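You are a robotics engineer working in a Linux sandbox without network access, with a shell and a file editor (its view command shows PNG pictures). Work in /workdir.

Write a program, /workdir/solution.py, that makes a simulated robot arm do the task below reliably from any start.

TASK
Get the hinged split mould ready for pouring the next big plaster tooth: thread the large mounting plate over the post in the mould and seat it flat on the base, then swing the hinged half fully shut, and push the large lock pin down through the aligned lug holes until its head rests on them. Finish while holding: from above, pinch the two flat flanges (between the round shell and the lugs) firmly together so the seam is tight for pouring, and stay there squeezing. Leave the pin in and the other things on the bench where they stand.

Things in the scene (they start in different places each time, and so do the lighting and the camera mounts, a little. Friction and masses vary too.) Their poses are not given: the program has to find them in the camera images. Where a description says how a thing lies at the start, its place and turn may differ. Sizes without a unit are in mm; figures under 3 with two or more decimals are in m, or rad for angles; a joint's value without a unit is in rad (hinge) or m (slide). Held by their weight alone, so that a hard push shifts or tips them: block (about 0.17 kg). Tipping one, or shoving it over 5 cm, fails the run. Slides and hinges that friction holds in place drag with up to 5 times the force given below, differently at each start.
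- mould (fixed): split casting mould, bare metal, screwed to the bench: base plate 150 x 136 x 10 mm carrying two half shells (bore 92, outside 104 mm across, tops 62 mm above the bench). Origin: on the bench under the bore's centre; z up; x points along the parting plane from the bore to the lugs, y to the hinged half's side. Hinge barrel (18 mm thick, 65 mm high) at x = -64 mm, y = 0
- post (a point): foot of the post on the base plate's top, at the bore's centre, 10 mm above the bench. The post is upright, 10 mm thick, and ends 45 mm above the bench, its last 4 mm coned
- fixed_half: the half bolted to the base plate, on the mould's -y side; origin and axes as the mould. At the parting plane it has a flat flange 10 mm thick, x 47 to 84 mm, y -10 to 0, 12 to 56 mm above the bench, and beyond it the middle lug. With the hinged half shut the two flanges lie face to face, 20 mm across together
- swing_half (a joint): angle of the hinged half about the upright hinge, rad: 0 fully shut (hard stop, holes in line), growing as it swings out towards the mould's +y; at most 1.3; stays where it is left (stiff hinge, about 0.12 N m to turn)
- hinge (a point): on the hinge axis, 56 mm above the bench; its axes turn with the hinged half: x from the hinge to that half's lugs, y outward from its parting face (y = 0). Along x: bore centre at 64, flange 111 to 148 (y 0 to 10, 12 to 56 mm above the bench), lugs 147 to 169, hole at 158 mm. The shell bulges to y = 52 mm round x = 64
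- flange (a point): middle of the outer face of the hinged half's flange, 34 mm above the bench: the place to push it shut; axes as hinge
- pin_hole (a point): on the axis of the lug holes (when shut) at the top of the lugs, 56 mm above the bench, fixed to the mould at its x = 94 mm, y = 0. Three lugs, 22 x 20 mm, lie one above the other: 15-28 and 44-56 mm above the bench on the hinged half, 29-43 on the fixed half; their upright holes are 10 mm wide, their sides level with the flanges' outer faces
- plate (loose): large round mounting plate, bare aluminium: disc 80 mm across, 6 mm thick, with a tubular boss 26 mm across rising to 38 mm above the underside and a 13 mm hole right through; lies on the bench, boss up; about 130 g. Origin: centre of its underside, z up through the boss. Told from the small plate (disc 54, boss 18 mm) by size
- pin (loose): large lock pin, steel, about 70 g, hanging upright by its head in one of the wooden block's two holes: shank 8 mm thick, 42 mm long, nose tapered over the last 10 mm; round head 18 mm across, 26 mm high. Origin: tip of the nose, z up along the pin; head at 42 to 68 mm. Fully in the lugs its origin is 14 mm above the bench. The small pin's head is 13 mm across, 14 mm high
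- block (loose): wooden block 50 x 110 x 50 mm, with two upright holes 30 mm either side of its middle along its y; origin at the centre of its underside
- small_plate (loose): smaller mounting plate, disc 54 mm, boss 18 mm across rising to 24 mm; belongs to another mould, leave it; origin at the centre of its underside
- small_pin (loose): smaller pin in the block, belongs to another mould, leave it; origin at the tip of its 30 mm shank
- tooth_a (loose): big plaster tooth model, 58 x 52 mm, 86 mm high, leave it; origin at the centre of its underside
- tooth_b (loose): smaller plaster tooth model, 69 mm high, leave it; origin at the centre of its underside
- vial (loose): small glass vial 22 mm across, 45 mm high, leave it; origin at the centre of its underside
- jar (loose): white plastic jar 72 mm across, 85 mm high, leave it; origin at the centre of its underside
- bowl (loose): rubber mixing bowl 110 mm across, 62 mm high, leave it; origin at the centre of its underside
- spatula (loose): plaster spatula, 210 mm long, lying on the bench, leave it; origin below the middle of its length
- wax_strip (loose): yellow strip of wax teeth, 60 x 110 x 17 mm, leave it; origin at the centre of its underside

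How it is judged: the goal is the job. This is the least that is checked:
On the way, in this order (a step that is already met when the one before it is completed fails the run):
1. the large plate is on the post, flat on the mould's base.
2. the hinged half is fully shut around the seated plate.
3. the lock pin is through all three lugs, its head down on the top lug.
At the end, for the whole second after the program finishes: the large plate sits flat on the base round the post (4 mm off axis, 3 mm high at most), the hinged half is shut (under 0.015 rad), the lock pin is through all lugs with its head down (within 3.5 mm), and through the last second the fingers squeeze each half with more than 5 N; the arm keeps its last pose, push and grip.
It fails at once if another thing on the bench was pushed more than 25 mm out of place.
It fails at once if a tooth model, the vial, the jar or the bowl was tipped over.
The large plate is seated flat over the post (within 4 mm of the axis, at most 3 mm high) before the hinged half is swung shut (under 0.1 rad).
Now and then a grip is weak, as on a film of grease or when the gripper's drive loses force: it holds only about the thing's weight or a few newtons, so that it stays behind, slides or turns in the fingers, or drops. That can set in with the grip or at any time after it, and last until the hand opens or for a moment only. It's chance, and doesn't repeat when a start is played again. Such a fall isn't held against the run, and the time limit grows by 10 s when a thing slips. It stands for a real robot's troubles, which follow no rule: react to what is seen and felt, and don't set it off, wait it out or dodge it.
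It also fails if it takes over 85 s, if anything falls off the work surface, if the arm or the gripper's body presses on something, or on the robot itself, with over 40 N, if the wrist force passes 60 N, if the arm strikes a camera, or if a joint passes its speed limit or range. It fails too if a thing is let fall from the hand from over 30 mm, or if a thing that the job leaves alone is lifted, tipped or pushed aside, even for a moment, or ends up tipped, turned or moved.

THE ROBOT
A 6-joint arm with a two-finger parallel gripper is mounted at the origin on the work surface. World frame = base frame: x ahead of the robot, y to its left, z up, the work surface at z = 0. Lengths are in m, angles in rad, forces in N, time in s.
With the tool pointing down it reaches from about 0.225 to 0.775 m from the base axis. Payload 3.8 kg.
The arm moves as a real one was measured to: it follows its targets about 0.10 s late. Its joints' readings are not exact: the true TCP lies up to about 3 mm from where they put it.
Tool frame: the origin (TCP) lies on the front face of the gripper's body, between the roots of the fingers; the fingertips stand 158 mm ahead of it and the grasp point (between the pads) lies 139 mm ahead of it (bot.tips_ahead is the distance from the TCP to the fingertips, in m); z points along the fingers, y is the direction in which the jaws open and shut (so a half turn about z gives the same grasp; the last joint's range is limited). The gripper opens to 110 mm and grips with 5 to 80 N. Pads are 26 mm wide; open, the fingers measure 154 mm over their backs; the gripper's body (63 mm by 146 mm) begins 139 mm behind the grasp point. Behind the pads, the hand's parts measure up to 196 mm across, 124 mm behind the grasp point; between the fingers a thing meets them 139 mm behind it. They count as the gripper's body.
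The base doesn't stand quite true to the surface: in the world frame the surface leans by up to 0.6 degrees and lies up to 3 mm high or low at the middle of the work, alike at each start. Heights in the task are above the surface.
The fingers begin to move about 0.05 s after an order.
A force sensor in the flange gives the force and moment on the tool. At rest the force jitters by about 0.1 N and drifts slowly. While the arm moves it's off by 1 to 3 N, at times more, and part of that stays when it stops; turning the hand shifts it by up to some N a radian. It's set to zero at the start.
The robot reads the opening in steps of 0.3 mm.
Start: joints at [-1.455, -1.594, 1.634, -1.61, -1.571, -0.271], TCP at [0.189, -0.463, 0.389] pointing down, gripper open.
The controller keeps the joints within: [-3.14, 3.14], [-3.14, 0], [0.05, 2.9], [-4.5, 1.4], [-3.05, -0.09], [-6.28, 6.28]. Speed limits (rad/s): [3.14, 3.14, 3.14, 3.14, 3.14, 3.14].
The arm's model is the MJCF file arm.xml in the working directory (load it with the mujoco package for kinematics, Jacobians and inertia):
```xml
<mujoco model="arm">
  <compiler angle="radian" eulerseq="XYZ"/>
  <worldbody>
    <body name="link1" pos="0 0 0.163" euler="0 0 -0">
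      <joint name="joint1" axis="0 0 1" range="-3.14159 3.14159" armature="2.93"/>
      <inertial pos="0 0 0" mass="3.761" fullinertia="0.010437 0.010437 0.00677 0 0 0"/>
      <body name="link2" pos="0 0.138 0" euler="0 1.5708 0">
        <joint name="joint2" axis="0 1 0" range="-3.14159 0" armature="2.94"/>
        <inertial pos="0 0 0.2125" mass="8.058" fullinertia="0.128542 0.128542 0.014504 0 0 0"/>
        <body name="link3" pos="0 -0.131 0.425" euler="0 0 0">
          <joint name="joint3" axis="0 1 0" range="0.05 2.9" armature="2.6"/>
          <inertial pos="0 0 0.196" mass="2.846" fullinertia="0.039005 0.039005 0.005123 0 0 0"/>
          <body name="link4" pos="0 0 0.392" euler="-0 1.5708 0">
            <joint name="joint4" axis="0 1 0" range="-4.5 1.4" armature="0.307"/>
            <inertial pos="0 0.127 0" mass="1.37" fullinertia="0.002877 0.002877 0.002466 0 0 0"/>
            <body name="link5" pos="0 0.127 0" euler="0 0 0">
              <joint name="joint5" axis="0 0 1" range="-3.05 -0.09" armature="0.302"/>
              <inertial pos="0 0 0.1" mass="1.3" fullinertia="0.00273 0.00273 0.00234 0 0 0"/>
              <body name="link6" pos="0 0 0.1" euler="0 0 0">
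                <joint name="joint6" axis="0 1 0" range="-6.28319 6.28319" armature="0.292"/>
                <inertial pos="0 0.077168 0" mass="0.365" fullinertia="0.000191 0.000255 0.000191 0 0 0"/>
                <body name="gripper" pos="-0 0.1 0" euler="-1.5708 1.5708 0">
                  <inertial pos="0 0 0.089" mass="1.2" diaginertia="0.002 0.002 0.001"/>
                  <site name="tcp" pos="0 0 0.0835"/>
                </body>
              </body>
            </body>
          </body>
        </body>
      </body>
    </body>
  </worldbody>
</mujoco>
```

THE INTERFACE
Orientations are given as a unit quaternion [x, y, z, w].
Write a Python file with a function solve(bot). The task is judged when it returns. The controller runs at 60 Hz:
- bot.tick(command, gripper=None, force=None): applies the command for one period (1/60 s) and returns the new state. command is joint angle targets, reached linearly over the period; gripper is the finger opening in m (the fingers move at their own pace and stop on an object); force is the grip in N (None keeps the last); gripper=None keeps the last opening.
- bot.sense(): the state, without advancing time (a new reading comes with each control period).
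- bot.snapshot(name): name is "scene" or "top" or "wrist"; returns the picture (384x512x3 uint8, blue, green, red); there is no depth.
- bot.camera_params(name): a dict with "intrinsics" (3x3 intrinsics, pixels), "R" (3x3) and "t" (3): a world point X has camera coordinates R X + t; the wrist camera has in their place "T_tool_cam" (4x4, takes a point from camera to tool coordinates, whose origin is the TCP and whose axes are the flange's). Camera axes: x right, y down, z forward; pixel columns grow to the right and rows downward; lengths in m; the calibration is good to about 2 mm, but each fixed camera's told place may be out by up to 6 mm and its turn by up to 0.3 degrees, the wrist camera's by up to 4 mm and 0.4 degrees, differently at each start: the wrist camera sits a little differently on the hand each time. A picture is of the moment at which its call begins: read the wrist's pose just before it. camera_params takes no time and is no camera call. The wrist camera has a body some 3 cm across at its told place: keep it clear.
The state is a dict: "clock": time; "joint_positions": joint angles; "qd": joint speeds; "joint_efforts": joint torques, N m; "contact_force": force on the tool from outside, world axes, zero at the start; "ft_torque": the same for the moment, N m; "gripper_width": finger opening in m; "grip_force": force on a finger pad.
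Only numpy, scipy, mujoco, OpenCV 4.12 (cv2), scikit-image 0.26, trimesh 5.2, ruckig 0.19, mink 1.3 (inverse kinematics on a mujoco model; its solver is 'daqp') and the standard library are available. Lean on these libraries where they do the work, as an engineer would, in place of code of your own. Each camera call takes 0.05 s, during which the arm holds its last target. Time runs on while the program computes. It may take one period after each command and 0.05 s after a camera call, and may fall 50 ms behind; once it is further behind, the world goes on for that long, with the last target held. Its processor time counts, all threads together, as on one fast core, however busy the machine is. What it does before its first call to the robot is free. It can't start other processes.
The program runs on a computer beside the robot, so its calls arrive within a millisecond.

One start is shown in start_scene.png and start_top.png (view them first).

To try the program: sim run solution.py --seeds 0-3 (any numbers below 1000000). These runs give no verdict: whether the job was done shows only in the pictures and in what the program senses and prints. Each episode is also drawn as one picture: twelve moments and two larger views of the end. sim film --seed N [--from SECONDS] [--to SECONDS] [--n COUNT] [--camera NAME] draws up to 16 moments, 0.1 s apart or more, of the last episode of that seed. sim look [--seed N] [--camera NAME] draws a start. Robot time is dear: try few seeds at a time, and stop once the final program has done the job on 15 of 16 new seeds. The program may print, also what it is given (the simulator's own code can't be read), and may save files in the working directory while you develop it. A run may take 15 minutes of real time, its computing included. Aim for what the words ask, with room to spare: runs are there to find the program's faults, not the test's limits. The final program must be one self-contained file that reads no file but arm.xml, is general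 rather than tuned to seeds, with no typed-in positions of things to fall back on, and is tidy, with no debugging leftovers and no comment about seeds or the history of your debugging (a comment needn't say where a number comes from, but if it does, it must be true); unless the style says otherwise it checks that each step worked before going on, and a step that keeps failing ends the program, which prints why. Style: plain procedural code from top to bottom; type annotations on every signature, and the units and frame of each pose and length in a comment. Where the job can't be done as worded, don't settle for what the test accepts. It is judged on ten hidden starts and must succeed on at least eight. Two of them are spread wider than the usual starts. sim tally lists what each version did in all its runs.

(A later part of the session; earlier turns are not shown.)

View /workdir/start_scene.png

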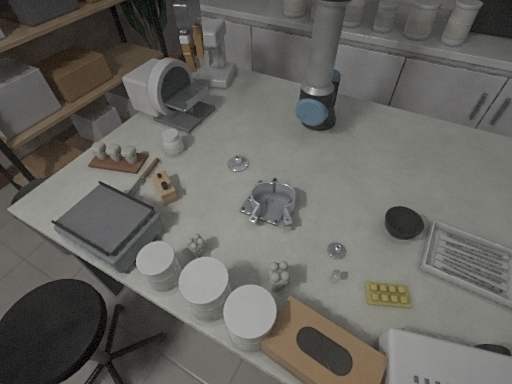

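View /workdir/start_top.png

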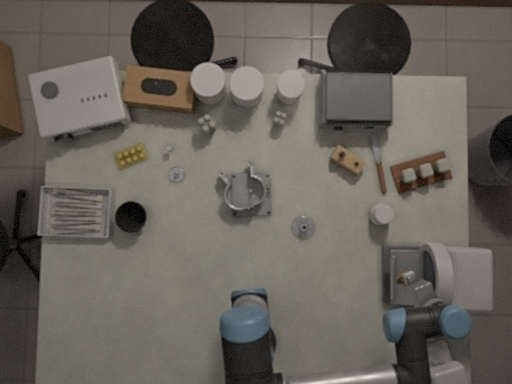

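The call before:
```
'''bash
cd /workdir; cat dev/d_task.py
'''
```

```text

# ---------------------------------------------------------------- finding things

def survey_bench(rig: Rig) -> Survey:
    """Find the things roughly in the top camera's picture."""
    params = rig.bot.camera_params("top")
    camera = np.linalg.inv(np.r_[np.c_[params["R"], params["t"]], [[0, 0, 0, 1]]])
    image = log_brightness(rig.bot.snapshot("top"))
    view = View(image, params["intrinsics"], np.eye(4), np.ones(image.shape[:2], np.float32))
    middle, reach = np.array([0.53, 0.0, 0.05]), (0.23, 0.49)      # the bench within the arm's reach, world

    moulds = [np.array([0, 0, 0, 0, 0, yaw, swing]) for yaw in np.arange(-1.44, 1.45, 0.12)
              for swing in np.arange(0.3, 1.31, 0.16)]
    outlines = [np.vstack([mould_outline(each), placed(pose(turn=each[3:6]), BASE_PLATE)]) for each in moulds]
    score, mould_xy, which = search(view, camera, outlines, middle, reach, 0.0035, 3.0)[0]
    if score < 0.2:
        raise StepFailed("the top camera does not show the mould")

    blocks = [placed(pose(turn=(0, 0, yaw)), BLOCK) for yaw in np.arange(0, 2 * np.pi, 0.13)]
    block_places = [xy for _, xy, _ in search(view, camera, blocks, middle, reach, 0.003, 4.0)]

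    # The plate can be nearly the bench's colour; the dark hole in its boss tells it from other round things.
    plates = []
    for score, xy, _ in search(view, camera, [PLATE_FROM_AFAR], middle * (1, 1, 0.2), reach, 0.002, 0.5):
        hole = max(darkness(view, camera, pose((xy[0] + x, xy[1] + y, 0.03)), (0.007, 0.007))
                   for x in (-0.004, 0, 0.004) for y in (-0.004, 0, 0.004))
        if np.linalg.norm(xy - block_places[0]) > 0.06 and np.linalg.norm(xy - mould_xy) > 0.1:
            plates.append((score + 0.01 * min(hole, 30), xy))
    plate_places = [xy for _, xy in sorted(plates, key=itemgetter(0), reverse=True)]

    corner, cell, margin = np.array([0.25, -0.40, 0.0]), 0.004, 30      # a grid over the near part of the bench, world
    busy = np.hypot(*edge_directions(view, camera, corner, np.array([120, 200]), cell, 2.0)) > 0.4
    room = cv2.distanceTransform(np.uint8(~busy), cv2.DIST_L2, 5)[margin:-margin, margin:-margin]
    clearing = corner[:2] + (np.array(np.unravel_index(room.argmax(), room.shape)[::-1]) + margin) * cell
    return Survey(moulds[which] + np.r_[mould_xy, np.zeros(5)], plate_places[:TRIES], block_places[:TRIES], clearing)


def match_mould(rig: Rig, view: View, mould: Array, yaws: Array, swings: Array, reach: float) -> Array:
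    """The mould's values in a wrist view, trying these yaws and swings (rad) within reach (m) of its place."""
    tried = [np.r_[0, 0, mould[2:5], yaw, swing] for yaw in yaws for swing in swings]
    _, xy, which = search(view, rig.mount, [mould_outline(each) for each in tried],
                          point_in(mould_frame(mould), (0, 0, LUG_TOP)), (reach, reach), 0.002, 3.0)[0]
    mould, _, seen = fit([view], rig.mount, mould_outline, tried[which] + np.r_[xy, np.zeros(5)], MOULD_SPREAD)
    if seen < 0.3:
        raise StepFailed(f"the wrist camera does not show the mould ({seen:.0%} of its edges)")
    return mould


def calibrate_on_mould(rig: Rig, mould: Array) -> Array:
    """Measure the mould and, with it, where the wrist camera really sits; return the mould's values.

    Three views with the hand turned between them fix the camera's sideways place, and a touch its height.
    """
    views, fits = [], []
    for turn in (0.5 * np.pi, np.pi, 1.5 * np.pi):
        views.append(look_at(rig, point_in(mould_frame(mould), (0.01, 0.02, RIM_TOP)), mould[5] + turn, 0.285))
        steps = np.zeros(1) if fits else np.arange(-4, 5)
        mould = match_mould(rig, views[-1], mould, mould[5] + 0.05 * steps, mould[6] + 0.06 * steps, 0.035)
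        fits.append(mould)
    mould, rig.mount, seen = fit(views, rig.mount, mould_outline, np.mean(fits, 0), MOULD_SPREAD,
                                 reaches=(2, 2, 1.5, 1.5), firsts=fits)
    if seen < 0.3:
        raise StepFailed("the views of the mould do not agree")

    frame = mould_frame(mould)
    above_flange = frame @ hand_down((PINCH_X, -0.005, LUG_TOP + 0.012), np.pi)     # fingertip pose, world
    hold(rig, DT, 0.0, 20.0)
    move(rig, shifted(above_flange, (0, 0, 0.04)))
    for _ in range(TRIES):
        move(rig, above_flange, 0.15)
        flange_top = touch(rig, 0.022, 8.0)
        if flange_top is not None and abs(error := flange_top - LUG_TOP - frame[2, 3]) < 0.009:
            rig.mount = shifted(rig.mount, (0, 0, -error))
            return mould + np.r_[0, 0, error, np.zeros(4)]
    raise StepFailed("the fixed half's flange is not felt where it was seen")


def review_mould(rig: Rig, mould: Array) -> tuple[Array, View]:
    """Look at the mould again; return its values and the view."""
    view = look_at(rig, point_in(mould_frame(mould), (0.02, 0, RIM_TOP)), mould[5] + np.pi)
    seen = match_mould(rig, view, mould, mould[5:6], np.arange(0, 1.31, 0.025), 0.004)
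    seen[2] = mould[2]          # the touch told the height better
    return seen, view


def around(point: Array) -> list[Array]:
    """Places (world xy, m) from which to hunt for something dropped at point: there first, then round it."""
    steps = [(0, 0), (-0.2, 0), (0.17, 0), (-0.05, -0.3), (-0.05, 0.3), (-0.25, -0.3), (-0.25, 0.3)]
    return [np.clip(point[:2] + step, (0.36, -0.40), (0.72, 0.40)) for step in steps]


def spot_plate(rig: Rig, views: list[View], place: Array, bench: float, tumbled: bool) -> Array | None:
    """Pose of the large plate (world) near place (xy, m), lying on the bench (height, m) or, if tumbled, anyhow."""
    groups = [([pose((0, 0, bench))], (0.01, 0.01, 0.0005, FIXED, FIXED, FIXED))]
    if tumbled:
        leans = [(0.0, 0.0, 0.0)] + [(tilt * np.cos(way), tilt * np.sin(way), 0.0) for tilt in (0.25, 0.5, 0.75)
                                     for way in np.arange(0, 2 * np.pi, 0.52)]
        groups += [([pose((0, 0, bench + height), lean) for lean in leans], (0.01, 0.01, 0.01, 0.2, 0.2, FIXED))
                   for height in (0.01, 0.024, 0.038, 0.052, 0.066)]
    reach = (0.12, 0.15) if len(views) == 1 else (0.04, 0.04)
    best, best_share = None, 0.42
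    for tried, spread in groups:
        peaks = search(views[0], rig.mount, [placed(each, PLATE) for each in tried],
                       np.r_[place, tried[0][2, 3] + 0.015], reach, 0.0013, 1.5)
        for _, xy, which in peaks[:2]:
            plate = fit_pose(views[:1], rig.mount, PLATE, shifted(tried[which], (*xy, 0)), spread, 0.002)
            plate = fit_pose(views, rig.mount, PLATE, plate, spread)
            share = np.mean([support(view, rig.mount, plate, [DISC, BOSS]) for view in views])
            if share > best_share:
                best, best_share = plate, share
        if best_share > 0.6:
            break
    return best


def find_plate(rig: Rig, mould: Array, places: list[Array], tumbled: bool) -> Array:
    """Pose of the large plate (world), sought at each of places (xy, m) in turn; two views if it may have tumbled."""
    yaw, height = mould[5] + np.pi, mould[2] + RIM_TOP
    for place in places:
        plate = spot_plate(rig, [look_at(rig, np.r_[place, height], yaw)], place, mould[2], tumbled)
        if plate is not None and (tumbled or np.linalg.norm(plate[:2, 3] - place) > 0.03):
            place = plate[:2, 3]
            views = [look_at(rig, np.r_[place + (0, aside), height], yaw) for aside in (-0.035, 0.035)]
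            plate = spot_plate(rig, views, place, mould[2], tumbled)
        if plate is not None:
            return plate
    raise StepFailed("the large plate is nowhere to be seen with its boss up")


def is_seated(rig: Rig, view: View, mould: Array) -> bool:
    """Whether the view shows the large plate flat on the base, round the post."""
    seat = shifted(mould_frame(mould), (0, 0, BASE_TOP))
    plate = fit_pose([view], rig.mount, PLATE, seat, (0.003, 0.003, 0.003, 0.05, 0.05, FIXED), 0.001)
    off = np.linalg.inv(seat) @ plate
    return bool(support(view, rig.mount, plate, [DISC, BOSS]) > 0.42 and np.linalg.norm(off[:2, 3]) < 0.003
                and off[2, 3] < 0.005 and off[2, 2] > np.cos(0.1))


def find_block(rig: Rig, mould: Array, places: list[Array]) -> tuple[Array, View]:
    """Pose of the block (world), sought at each of places (xy, m), and the view that shows it."""
    turns = [pose((0, 0, mould[2]), (0, 0, yaw)) for yaw in np.arange(0, 2 * np.pi, 0.07)]
    for place in places:
        view = look_at(rig, np.r_[place, mould[2] + BLOCK_TOP + 0.02], mould[5] + np.pi)
        _, xy, which = search(view, rig.mount, [placed(each, BLOCK) for each in turns],
                              np.r_[place, mould[2] + BLOCK_TOP], (0.05, 0.05), 0.0015, 3.0)[0]
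        block = fit_pose([view], rig.mount, BLOCK, shifted(turns[which], (*xy, 0)),
                         (0.01, 0.01, 0.0005, FIXED, FIXED, 0.1), 0.0015)
        if support(view, rig.mount, block, [BLOCK]) > 0.3:
            return block, view
    raise StepFailed("the wooden block is nowhere to be seen")


def spot_hanging_pin(rig: Rig, view: View, block: Array) -> Array | None:
    """Pose of the large pin (world), if it hangs in either hole of the block (pose in world)."""
    best, best_lead = None, 0.05
    for side in (1, -1):
        hung = pose(point_in(block, (0, side * BLOCK_HOLE_Y, BLOCK_TOP - SHANK_LENGTH)))
        pin, small = (fit_pose([view], rig.mount, top, hung, (0.002, 0.002, FIXED, FIXED, FIXED, FIXED))
                      for top in (PIN_TOP, SMALL_PIN_TOP))
        lead = support(view, rig.mount, pin, [PIN_TOP]) - max(support(view, rig.mount, small, [SMALL_PIN_TOP]), 0.4)
        if lead > best_lead:
            best, best_lead = pin, lead
    return best


def spot_lying_pin(rig: Rig, view: View, mould: Array, place: Array, reach: tuple[float, float]) -> Array | None:
    """Pose (world; origin mid-head, x to the nose) of a pin lying outside the mould, within reach (m) of place.

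    place (world, m) is a point of the surface that it would lie on.
    """
    view = view._replace(image=cv2.morphologyEx(view.image, cv2.MORPH_OPEN, np.ones((5, 5))))       # without glints
    centre = place - HEAD_WIDTH / 2 * DOWN
    tried = [pose((0, 0, centre[2]), (0, 0, yaw)) for yaw in np.arange(0, 2 * np.pi, 0.1)]
    outlines = [placed(each, LYING_PIN) for each in tried]
    best, best_merit = None, 19.0
    for _, xy, which in search(view, rig.mount, outlines, centre, reach, 0.0015, 3.0):
        if np.linalg.norm(xy - mould[:2]) < 0.07 or np.linalg.norm(xy) > ARM_REACH:
            continue
        pin = fit_pose([view], rig.mount, LYING_PIN, shifted(tried[which], (*xy, 0)),
                       (0.005, 0.005, 0.001, FIXED, FIXED, 0.2))
        dark = darkness(view, rig.mount, pin, (0.013, HEAD_WIDTH / 2))
        share = support(view, rig.mount, pin, [LYING_HEAD, LYING_SHANK])
        if share > 0.35 and dark * share > best_merit:
            best, best_merit = pin, dark * share
    return best


def find_lying_pin(rig: Rig, mould: Array, place: Array) -> Array | None:
    """Pose of a pin (world; origin mid-head, x to the nose) lying still on the bench in sight of place (xy, m)."""
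    yaw, floor = mould[5] + np.pi, np.r_[place, mould[2]]
    pin = spot_lying_pin(rig, look_at(rig, floor, yaw, 0.40), mould, floor, (0.15, 0.24))
    for _ in range(TRIES):
        if pin is None:
            break
        floor = np.r_[pin[:2, 3], mould[2]]
        pin = spot_lying_pin(rig, look_at(rig, floor, yaw), mould, floor, (0.08, 0.08))
        if pin is not None and np.linalg.norm(pin[:2, 3] - floor[:2]) < 0.006:
            return pin
    return None


# ---------------------------------------------------------------- handling things

def grip(rig: Rig, opening: float, width: float, force: float) -> None:
    """Close from opening (m) on a thing of this width (m) with force (N); close again if the grip comes up weak."""
    for _ in range(TRIES):
        rest = resting_force(rig)
        closed = set_fingers(rig, 0.0, 10.0)        # gently at first, in case a finger meets something fixed
        if not 0.6 * width < closed < width + 0.004 or np.linalg.norm(rig.state["contact_force"] - rest) > 12:
            set_fingers(rig, opening)
            raise Setback(f"the fingers did not close on it cleanly ({closed / MM:.1f} mm)")
        closed = set_fingers(rig, 0.0, force)
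        if rig.state["grip_force"] > 0.6 * force:
            rig.held_width, rig.lost_at = closed, None
            return
        set_fingers(rig, opening)
    raise StepFailed("the gripper gives no force")


def check_held(rig: Rig) -> None:
    """Raise a Setback if the hand has lost what it gripped."""
    if not rig.held_width:
        raise Setback("it slipped out of the fingers")


def plate_in_hand(rig: Rig, expected: Array, doubt: float) -> Array:
    """Pose of the held plate (fingertip frame): expected, unless a slid or turned pose fits doubt times better."""
    view = wrist_view(rig)._replace(carrier=np.eye(4))
    check_held(rig)
    pivot = pose((0, 0, -0.012))        # middle of the gripped length, fingertip frame, m

    def slipped(values: Array) -> Array:
        return pivot @ pose((values[0], 0, values[1]), (0, values[2], 0)) @ np.linalg.inv(pivot) @ expected

    def model(values: Array) -> Array:
        return placed(slipped(values), PLATE)

    fits = [fit([view], rig.mount, model, np.array([0, slide, turn]), np.array([0.0005, 0.004, 0.1]))
            for slide in (-0.004, 0.004, 0.012, 0.02) for turn in (-0.2, 0.0, 0.2)]
    values, _, seen = max(fits, key=itemgetter(2))
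    if seen < doubt * fit([view], rig.mount, model, np.zeros(3), np.array([0.0005, 0.002, 0.005]))[2]:
        return expected
    print(f"plate: slid {values[1] / MM:.0f} mm and turned {np.degrees(values[2]):.0f} degrees in the fingers")
    return slipped(values)


def sink(rig: Rig, home: Array, floor: float, speed: float, rest: Array, leash: float) -> bool:
    """Lower the hand towards floor (m, world) at speed (m/s), giving way to sideways forces, until it is stopped.

    Returns False if that leads it more than leash (m) to the side of the fingertip pose home (world).
    """
    stalls = 0
    while stalls < 3 and rig.target[2, 3] > floor + 0.1 * MM:
        before = rig.target[2, 3]
        force = press(rig, DOWN, before - floor, speed, 5.0, rest)
        check_held(rig)
        if force is None or np.linalg.norm(force[:2]) < 0.45 * force[2]:
            break
        move(rig, shifted(rig.target, np.r_[force[:2] * 0.15 * MM, 0.2 * MM]), 0.03)
        hold(rig, 0.1)
        if np.linalg.norm((rig.target - home)[:2, 3]) > leash:
            return False
        stalls = stalls + 1 if before - rig.target[2, 3] < 0.3 * MM else 0
    return True


def thread(rig: Rig, home: Array, depth: float, offsets: list[tuple[float, float]]) -> bool:
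    """Thread the held thing on or in, depth (m) deep, ending at the fingertip pose home (world).

    It is tried at each of offsets (m, level: along and across the pads) until it goes in. The way down is
< truncated 23 characters >e, since the thing may have slid in the fingers. Returns whether it went in.
    """
    entry = home[2, 3] + depth          # m, world: fingertip height at which the thing meets the opening
    level = pose(turn=(0, 0, np.arctan2(home[1, 1], home[0, 1]) + np.pi / 2))
    above = 0.026                       # m over the entry
    for offset in offsets:
        move(rig, shifted(home, point_in(level, (*offset, depth + above))), 0.15)
        rest, leash = resting_force(rig), np.hypot(*offset) + 0.003
        for floor, speed in ((entry + 0.003, 0.035), (entry - 0.008, 0.015), (home[2, 3] + 0.004, 0.035),
                             (home[2, 3] - 0.003, 0.012)):
            guided = sink(rig, home, floor, speed, rest, leash)
            if not guided or rig.target[2, 3] > floor + MM:
                break
        if guided and rig.target[2, 3] < entry - 0.016:
            return True
        above = max(rig.target[2, 3] - entry, 0) + 0.006
        rise(rig, entry + above, 0.05)
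    return False


# ---------------------------------------------------------------- the job

def lay_plate_flat(rig: Rig, mould: Array, plate: Array, clearing: Array) -> None:
    """Lift a plate that fell askew (pose in world) by the sides of its boss; set it down in the clearing (xy, m)."""
    boss = point_in(plate, (0, 0, 0.027))                               # world, m
    lean_way = np.arctan2(plate[1, 2], plate[0, 2])
    grasp = hand_down(boss + 0.009 * DOWN, lean_way if np.cos(lean_way) < 0 else lean_way + np.pi)
    hold(rig, DT, 0.038)
    lower_gently(rig, grasp, 0.03)
    grip(rig, 0.038, BOSS_WIDTH, PLATE_GRIP)
    held = np.linalg.inv(rig.target) @ plate                            # pose of the plate, fingertip frame
    rise(rig, CLEAR_Z + 0.02, 0.15)
    check_held(rig)
    level = Rotation.align_vectors(-DOWN, plate[:3, 2])[0].as_rotvec()
    flat = pose(turn=level) @ plate                                     # its pose when set down, world
    flat[:3, 3] = np.r_[clearing, mould[2] - 0.006]
    lower_gently(rig, flat @ np.linalg.inv(held), 0.04)
    check_held(rig)
    set_fingers(rig, 0.046)


def place_plate(rig: Rig, mould: Array, plate: Array) -> None:
    """Take the plate, lying level at this pose (world), by the boss and thread it over the post."""
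    grasp = hand_down(point_in(plate, (0, 0, 0.014)), mould[5] + np.pi)     # fingertip pose, world
    hold(rig, DT, 0.046)
    lower(rig, shifted(grasp, (0, 0, BOSS_TOP - 0.006)), 0.2)
    lower(rig, grasp, 0.06)
    grip(rig, 0.046, BOSS_WIDTH, PLATE_GRIP)
    held = np.linalg.inv(grasp) @ pose(plate[:3, 3], (0, 0, mould[5]))      # pose of the plate, fingertip frame
    rise(rig, CLEAR_Z, 0.2)
    check_held(rig)
    seat = shifted(mould_frame(mould), (0, 0, BASE_TOP))                    # its pose when seated, world
    move(rig, shifted(seat @ np.linalg.inv(held), (0, 0, 0.1)))
    # Each miss makes it likelier that the plate has shifted in the fingers.
    for doubt, offsets in ((1.6, FEEL_AROUND[:1]), (1.15, FEEL_AROUND[:7]), (1.0, FEEL_AROUND[:3])):
        if thread(rig, seat @ np.linalg.inv(plate_in_hand(rig, held, doubt)), POST_TOP - BASE_TOP, offsets):
            set_fingers(rig, 0.04)
            return
        rise(rig, CLEAR_Z)
    raise StepFailed("the plate will not go over the post, and is still held")


def seat_plate(rig: Rig, mould: Array, survey: Survey) -> Array:
    """Step 1: seat the large plate flat round the post; return the mould's values."""
    places, tumbled = survey.plate_places, False
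    for _ in range(TRIES + 1):
        plate = find_plate(rig, mould, places, tumbled)
        centre = mould_frame(mould)[:3, 3]
        try:
            if plate[2, 2] < np.cos(0.1):
                lay_plate_flat(rig, mould, plate, survey.clearing)
                where, tumbled = survey.clearing, False
            else:
                place_plate(rig, mould, plate)
                where, tumbled = centre, True
        except Setback as setback:
            print(f"plate: {setback}")
            where, tumbled = plate[:3, 3] if rig.lost_at is None else rig.lost_at, True
            rig.lost_at = None
        if np.linalg.norm(where[:2] - centre[:2]) < 0.12:
            mould, view = review_mould(rig, mould)
            if is_seated(rig, view, mould):
                return mould
        places = around(where)
    raise StepFailed("the large plate would not seat on the base")


def shut_mould(rig: Rig, mould: Array) -> Array:
    """Step 2: push the hinged half shut with the back of the closed fingers; return the mould's values."""
    pusher = hand_down((PUSH_RADIUS, FLANGES_THICK / 2 + FINGER_THICK, 0.038), np.pi)     # hinge frame
    for _ in range(TRIES):
        frame = mould_frame(mould)
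        start, nearly = mould[6] + 0.045, 0.02          # rad: just behind the flange, and all but shut
        try:
            hold(rig, DT, 0.0, 20.0)
            lower(rig, frame @ hinge_frame(start) @ pusher)
            rest = resting_force(rig)
            for share in progress((start - nearly) * PUSH_RADIUS, 0.08):
                command(rig, frame @ hinge_frame(start + share * (nearly - start)) @ pusher)
                if np.linalg.norm(rig.state["contact_force"] - rest) > 25:
                    break
            else:
                press(rig, -frame[:3, 1], 0.012, 0.012, 14.0, rest)         # on to the hard stop
            move(rig, rig.target @ pose((0, -0.005, 0)), 0.05)
        except Setback as setback:
            print(f"hinged half: {setback}")
        mould, _ = review_mould(rig, mould)
        if mould[6] < 0.008:
            return mould
    raise StepFailed(f"the hinged half stays {mould[6]:.3f} rad open")


def take_hanging_pin(rig: Rig, mould: Array, pin: Array) -> Array:
    """Draw the pin (pose in world) out of the block; return its pose in the fingertip frame."""
    grasp = hand_down(point_in(pin, (0, 0, SHANK_LENGTH + 0.005)), mould[5] + np.pi)        # fingertip pose, world
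    hold(rig, DT, 0.036)
    lower(rig, shifted(grasp, (0, 0, 0.028)), 0.2)
    lower(rig, grasp, 0.05)
    grip(rig, 0.036, HEAD_WIDTH, PIN_GRIP)
    move(rig, shifted(grasp, (0, 0, 0.045)), 0.08)
    return np.linalg.inv(grasp) @ pose(pin[:3, 3], (0, 0, mould[5]))


def take_lying_pin(rig: Rig, mould: Array, pin: Array, clearing: Array) -> Array:
    """Pick up a lying pin (pose in world, origin mid-head); return the pin frame's pose in the fingertip frame.

    To stand the pin up, the hand must grip it leaning one way and then lean the other way. That takes
    room, so the pin is first laid down in the clearing (world xy, m), pointing as suits the arm.
    """
    upright = hand_down((0.003, 0, -HEAD_WIDTH / 2), 0)                 # fingertip poses in the lying pin's frame
    leaning = pose((0.006, 0, -0.004), (0, -PICK_LEAN, 0)) @ hand_down((0, 0, 0), 0)
    hold(rig, DT, 0.034)
    if np.linalg.norm(pin[:2, 3] - clearing) > 0.04 or np.cos(yaw_of(pin) - LEAN_HEADING) < 0.9:
        lower_gently(rig, pin @ upright, 0.016)
        grip(rig, 0.034, HEAD_WIDTH, PIN_GRIP)
        rise(rig, CLEAR_Z)
        check_held(rig)
        if np.cos(yaw_of(pin) - LEAN_HEADING) < 0:                      # turn the way that does not wind up the wrist
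            move(rig, hand_down(np.r_[(pin[:2, 3] + clearing) / 2, CLEAR_Z], np.pi))
        pin = pose(np.r_[clearing, mould[2] + HEAD_WIDTH / 2], (0, 0, LEAN_HEADING))
        lower_gently(rig, shifted(pin @ upright, (0, 0, -0.004)), 0.018)
        check_held(rig)
        set_fingers(rig, 0.034)
        rise(rig, mould[2] + 0.035)
    lower_gently(rig, pin @ leaning, 0.012)
    grip(rig, 0.034, HEAD_WIDTH, PIN_GRIP)
    nose = pose(((SHANK_LENGTH + PIN_LENGTH) / 2, 0, 0), (0, -np.pi / 2, 0))       # pin frame, in the lying pin's
    return np.linalg.inv(rig.target) @ pin @ nose


def place_pin(rig: Rig, mould: Array, held: Array) -> None:
    """Carry the held pin (pose in the fingertip frame) round the open bore and lower it into the lugs."""
    frame = mould_frame(mould)
    height = frame[2, 3] + CLEAR_Z + 0.02
    rise(rig, height)
    check_held(rig)
    # The pin's pose when home, and the fingertip pose at carrying height above that, both in world.
    leaning = held[2, 2] > -0.99
    seat = pose(point_in(frame, (HOLE_X, 0, LUG_TOP - SHANK_LENGTH)), (0, 0, LEAN_HEADING if leaning else mould[5]))
    above = seat @ np.linalg.inv(held)
    above[2, 3] = height
    here = point_in(np.linalg.inv(frame), rig.target[:3, 3])        # mould frame, m
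    if here[0] < 0.03:
        move(rig, shifted(above, frame[:3, :3] @ (-0.03, np.sign(here[1]) * 0.1, 0)))
        check_held(rig)
    move(rig, above)
    check_held(rig)
    if not thread(rig, seat @ np.linalg.inv(held), SHANK_LENGTH, FEEL_AROUND):
        raise StepFailed("the pin will not go into the lugs, and is still held")
    set_fingers(rig, 0.036)


def press_pin_home(rig: Rig, mould: Array, head_top: float) -> bool:
    """Push on the pin's head, thought to be head_top (m) above the bench; return whether it rests on the lugs."""
    frame = mould_frame(mould)
    home = LUG_TOP + PIN_LENGTH - SHANK_LENGTH                          # m above the bench: the head's top when down
    start = frame @ hand_down((HOLE_X, 0, head_top + 0.008), np.pi)     # fingertip pose, world
    rise(rig, start[2, 3])
    move(rig, shifted(start, (0, 0, rig.target[2, 3] - start[2, 3])))
    set_fingers(rig, 0.0, 20.0)
    move(rig, start, 0.05)
    for force in (8.0, 25.0):
        top = touch(rig, rig.target[2, 3] - frame[2, 3] - home + 0.012, force)
        rise(rig, rig.target[2, 3] + 0.008, 0.1)
        if top is None or -0.005 < top - frame[2, 3] - home < 0.001:
            return top is not None
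    return False


def pin_in_lugs(rig: Rig, mould: Array) -> bool:
    """Whether the wrist camera shows the pin's head over the lug holes."""
    hole = point_in(mould_frame(mould), (HOLE_X, 0, LUG_TOP))
    view = look_at(rig, hole, mould[5] + np.pi)
    pins = [fit_pose([view], rig.mount, PIN_TOP, pose(hole + depth * DOWN), (0.002, 0.002, 0.005, FIXED, FIXED, FIXED))
            for depth in (SHANK_LENGTH, SHANK_LENGTH / 2)]
    return max(support(view, rig.mount, pin, [PIN_TOP]) for pin in pins) > 0.5


def retake_pin(rig: Rig, mould: Array, where: Array, block: Array, clearing: Array) -> Array:
    """Pick up the pin that was lost at where (world, m); return its pose in the fingertip frame.

    block is the block's pose and clearing an empty place (xy, m), both in world.
    """
    if np.linalg.norm(where[:2] - block[:2, 3]) < 0.08:
        block, view = find_block(rig, mould, [block[:2, 3]])
        hanging = spot_hanging_pin(rig, view, block)
        if hanging is not None:
            return take_hanging_pin(rig, mould, hanging)
        lying = spot_lying_pin(rig, view, mould, point_in(block, (0, 0, BLOCK_TOP)), (0.06, 0.06))
        if lying is not None and np.all(np.abs(point_in(np.linalg.inv(block), lying[:3, 3])[:2]) < (0.03, 0.06)):
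            return take_lying_pin(rig, mould, lying, clearing)
    for place in around(where):
        lying = find_lying_pin(rig, mould, place)
        if lying is not None:
            return take_lying_pin(rig, mould, lying, clearing)
    raise StepFailed("the large pin is nowhere to be seen")


def lock_mould(rig: Rig, mould: Array, survey: Survey) -> None:
    """Step 3: put the large pin through the lugs and push it home."""
    block, view = find_block(rig, mould, survey.block_places)
    hanging = spot_hanging_pin(rig, view, block)
    if hanging is None:
        raise StepFailed("the large pin is not in the block")
    hole = point_in(mould_frame(mould), (HOLE_X, 0, LUG_TOP))       # world, m
    where = hanging[:3, 3]                                          # the pin's last known place, world, m
    for attempt in range(TRIES):
        try:
            if np.linalg.norm(where[:2] - hole[:2]) < 0.02 and pin_in_lugs(rig, mould):
                head_top = LUG_TOP + PIN_LENGTH
            else:
                held = (retake_pin(rig, mould, where, block, survey.clearing) if attempt
                        else take_hanging_pin(rig, mould, hanging))
                place_pin(rig, mould, held)
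                head_top = point_in(rig.target @ held, (0, 0, PIN_LENGTH))[2] - mould[2] + 0.004
            where = hole
            if press_pin_home(rig, mould, head_top):
                return
            print("pin: its head does not rest on the lugs")
        except Setback as setback:
            print(f"pin: {setback}")
            where = where if rig.lost_at is None else rig.lost_at
    raise StepFailed("the large pin would not go home in the lugs")


def pinch_seam(rig: Rig, mould: Array) -> None:
    """Step 4: pinch the two flanges from above, centred so that both pads press, and keep squeezing."""
    frame = mould_frame(mould)
    across = frame[:3, 1]
    for _ in range(TRIES):
        set_fingers(rig, 0.04)
        try:
            lower(rig, frame @ hand_down((PINCH_X, 0, 0.02), np.pi))
        except Setback as setback:
            print(f"seam: {setback}")
            continue
        rest = resting_force(rig)
        set_fingers(rig, 0.0, 12.0)
        for _ in range(6):
            uneven = (hold(rig, 0.1) - rest) @ across
            if abs(uneven) < 1.5:
                break
            move(rig, shifted(rig.target, across * np.clip(uneven * 0.15, -1, 1) * MM), 0.02)
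            hold(rig, 0.1)
        set_fingers(rig, 0.0, SEAM_GRIP)
        uneven = (hold(rig, 0.2) - rest) @ across
        width, squeeze = rig.state["gripper_width"], rig.state["grip_force"]
        print(f"seam: {squeeze:.0f} N across {width / MM:.1f} mm, {abs(uneven):.1f} N uneven")
        if -0.005 < width - FLANGES_THICK < 0.001 and squeeze - abs(uneven) > 0.6 * SEAM_GRIP:
            return
    raise StepFailed("the flanges could not be pinched firmly")


def solve(bot: Any) -> None:
    """Do the job; if a step keeps failing, print why and stop."""
    cv2.setNumThreads(1)
    kinematics = mink.Configuration(mujoco.MjModel.from_xml_path("arm.xml"))
    state = bot.sense()
    mount = pose((0, 0, -bot.tips_ahead)) @ bot.camera_params("wrist")["T_tool_cam"]
    rig = Rig(bot, kinematics, np.array(state["joint_positions"]), np.eye(4), mount, state)
    rig.target = hand_pose(rig)
    try:
        survey = survey_bench(rig)
        mould = calibrate_on_mould(rig, survey.mould)
        mould = seat_plate(rig, mould, survey)
        print(f"plate seated at {rig.state['clock']:.1f} s")
        mould = shut_mould(rig, mould)
        print(f"mould shut ({mould[6]:.3f} rad) at {rig.state['clock']:.1f} s")
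        lock_mould(rig, mould, survey)
        print(f"pin home at {rig.state['clock']:.1f} s")
        pinch_seam(rig, mould)
        print(f"holding the seam at {rig.state['clock']:.1f} s")
    except (StepFailed, Setback) as failure:
        print(f"stopped: {failure}")
```

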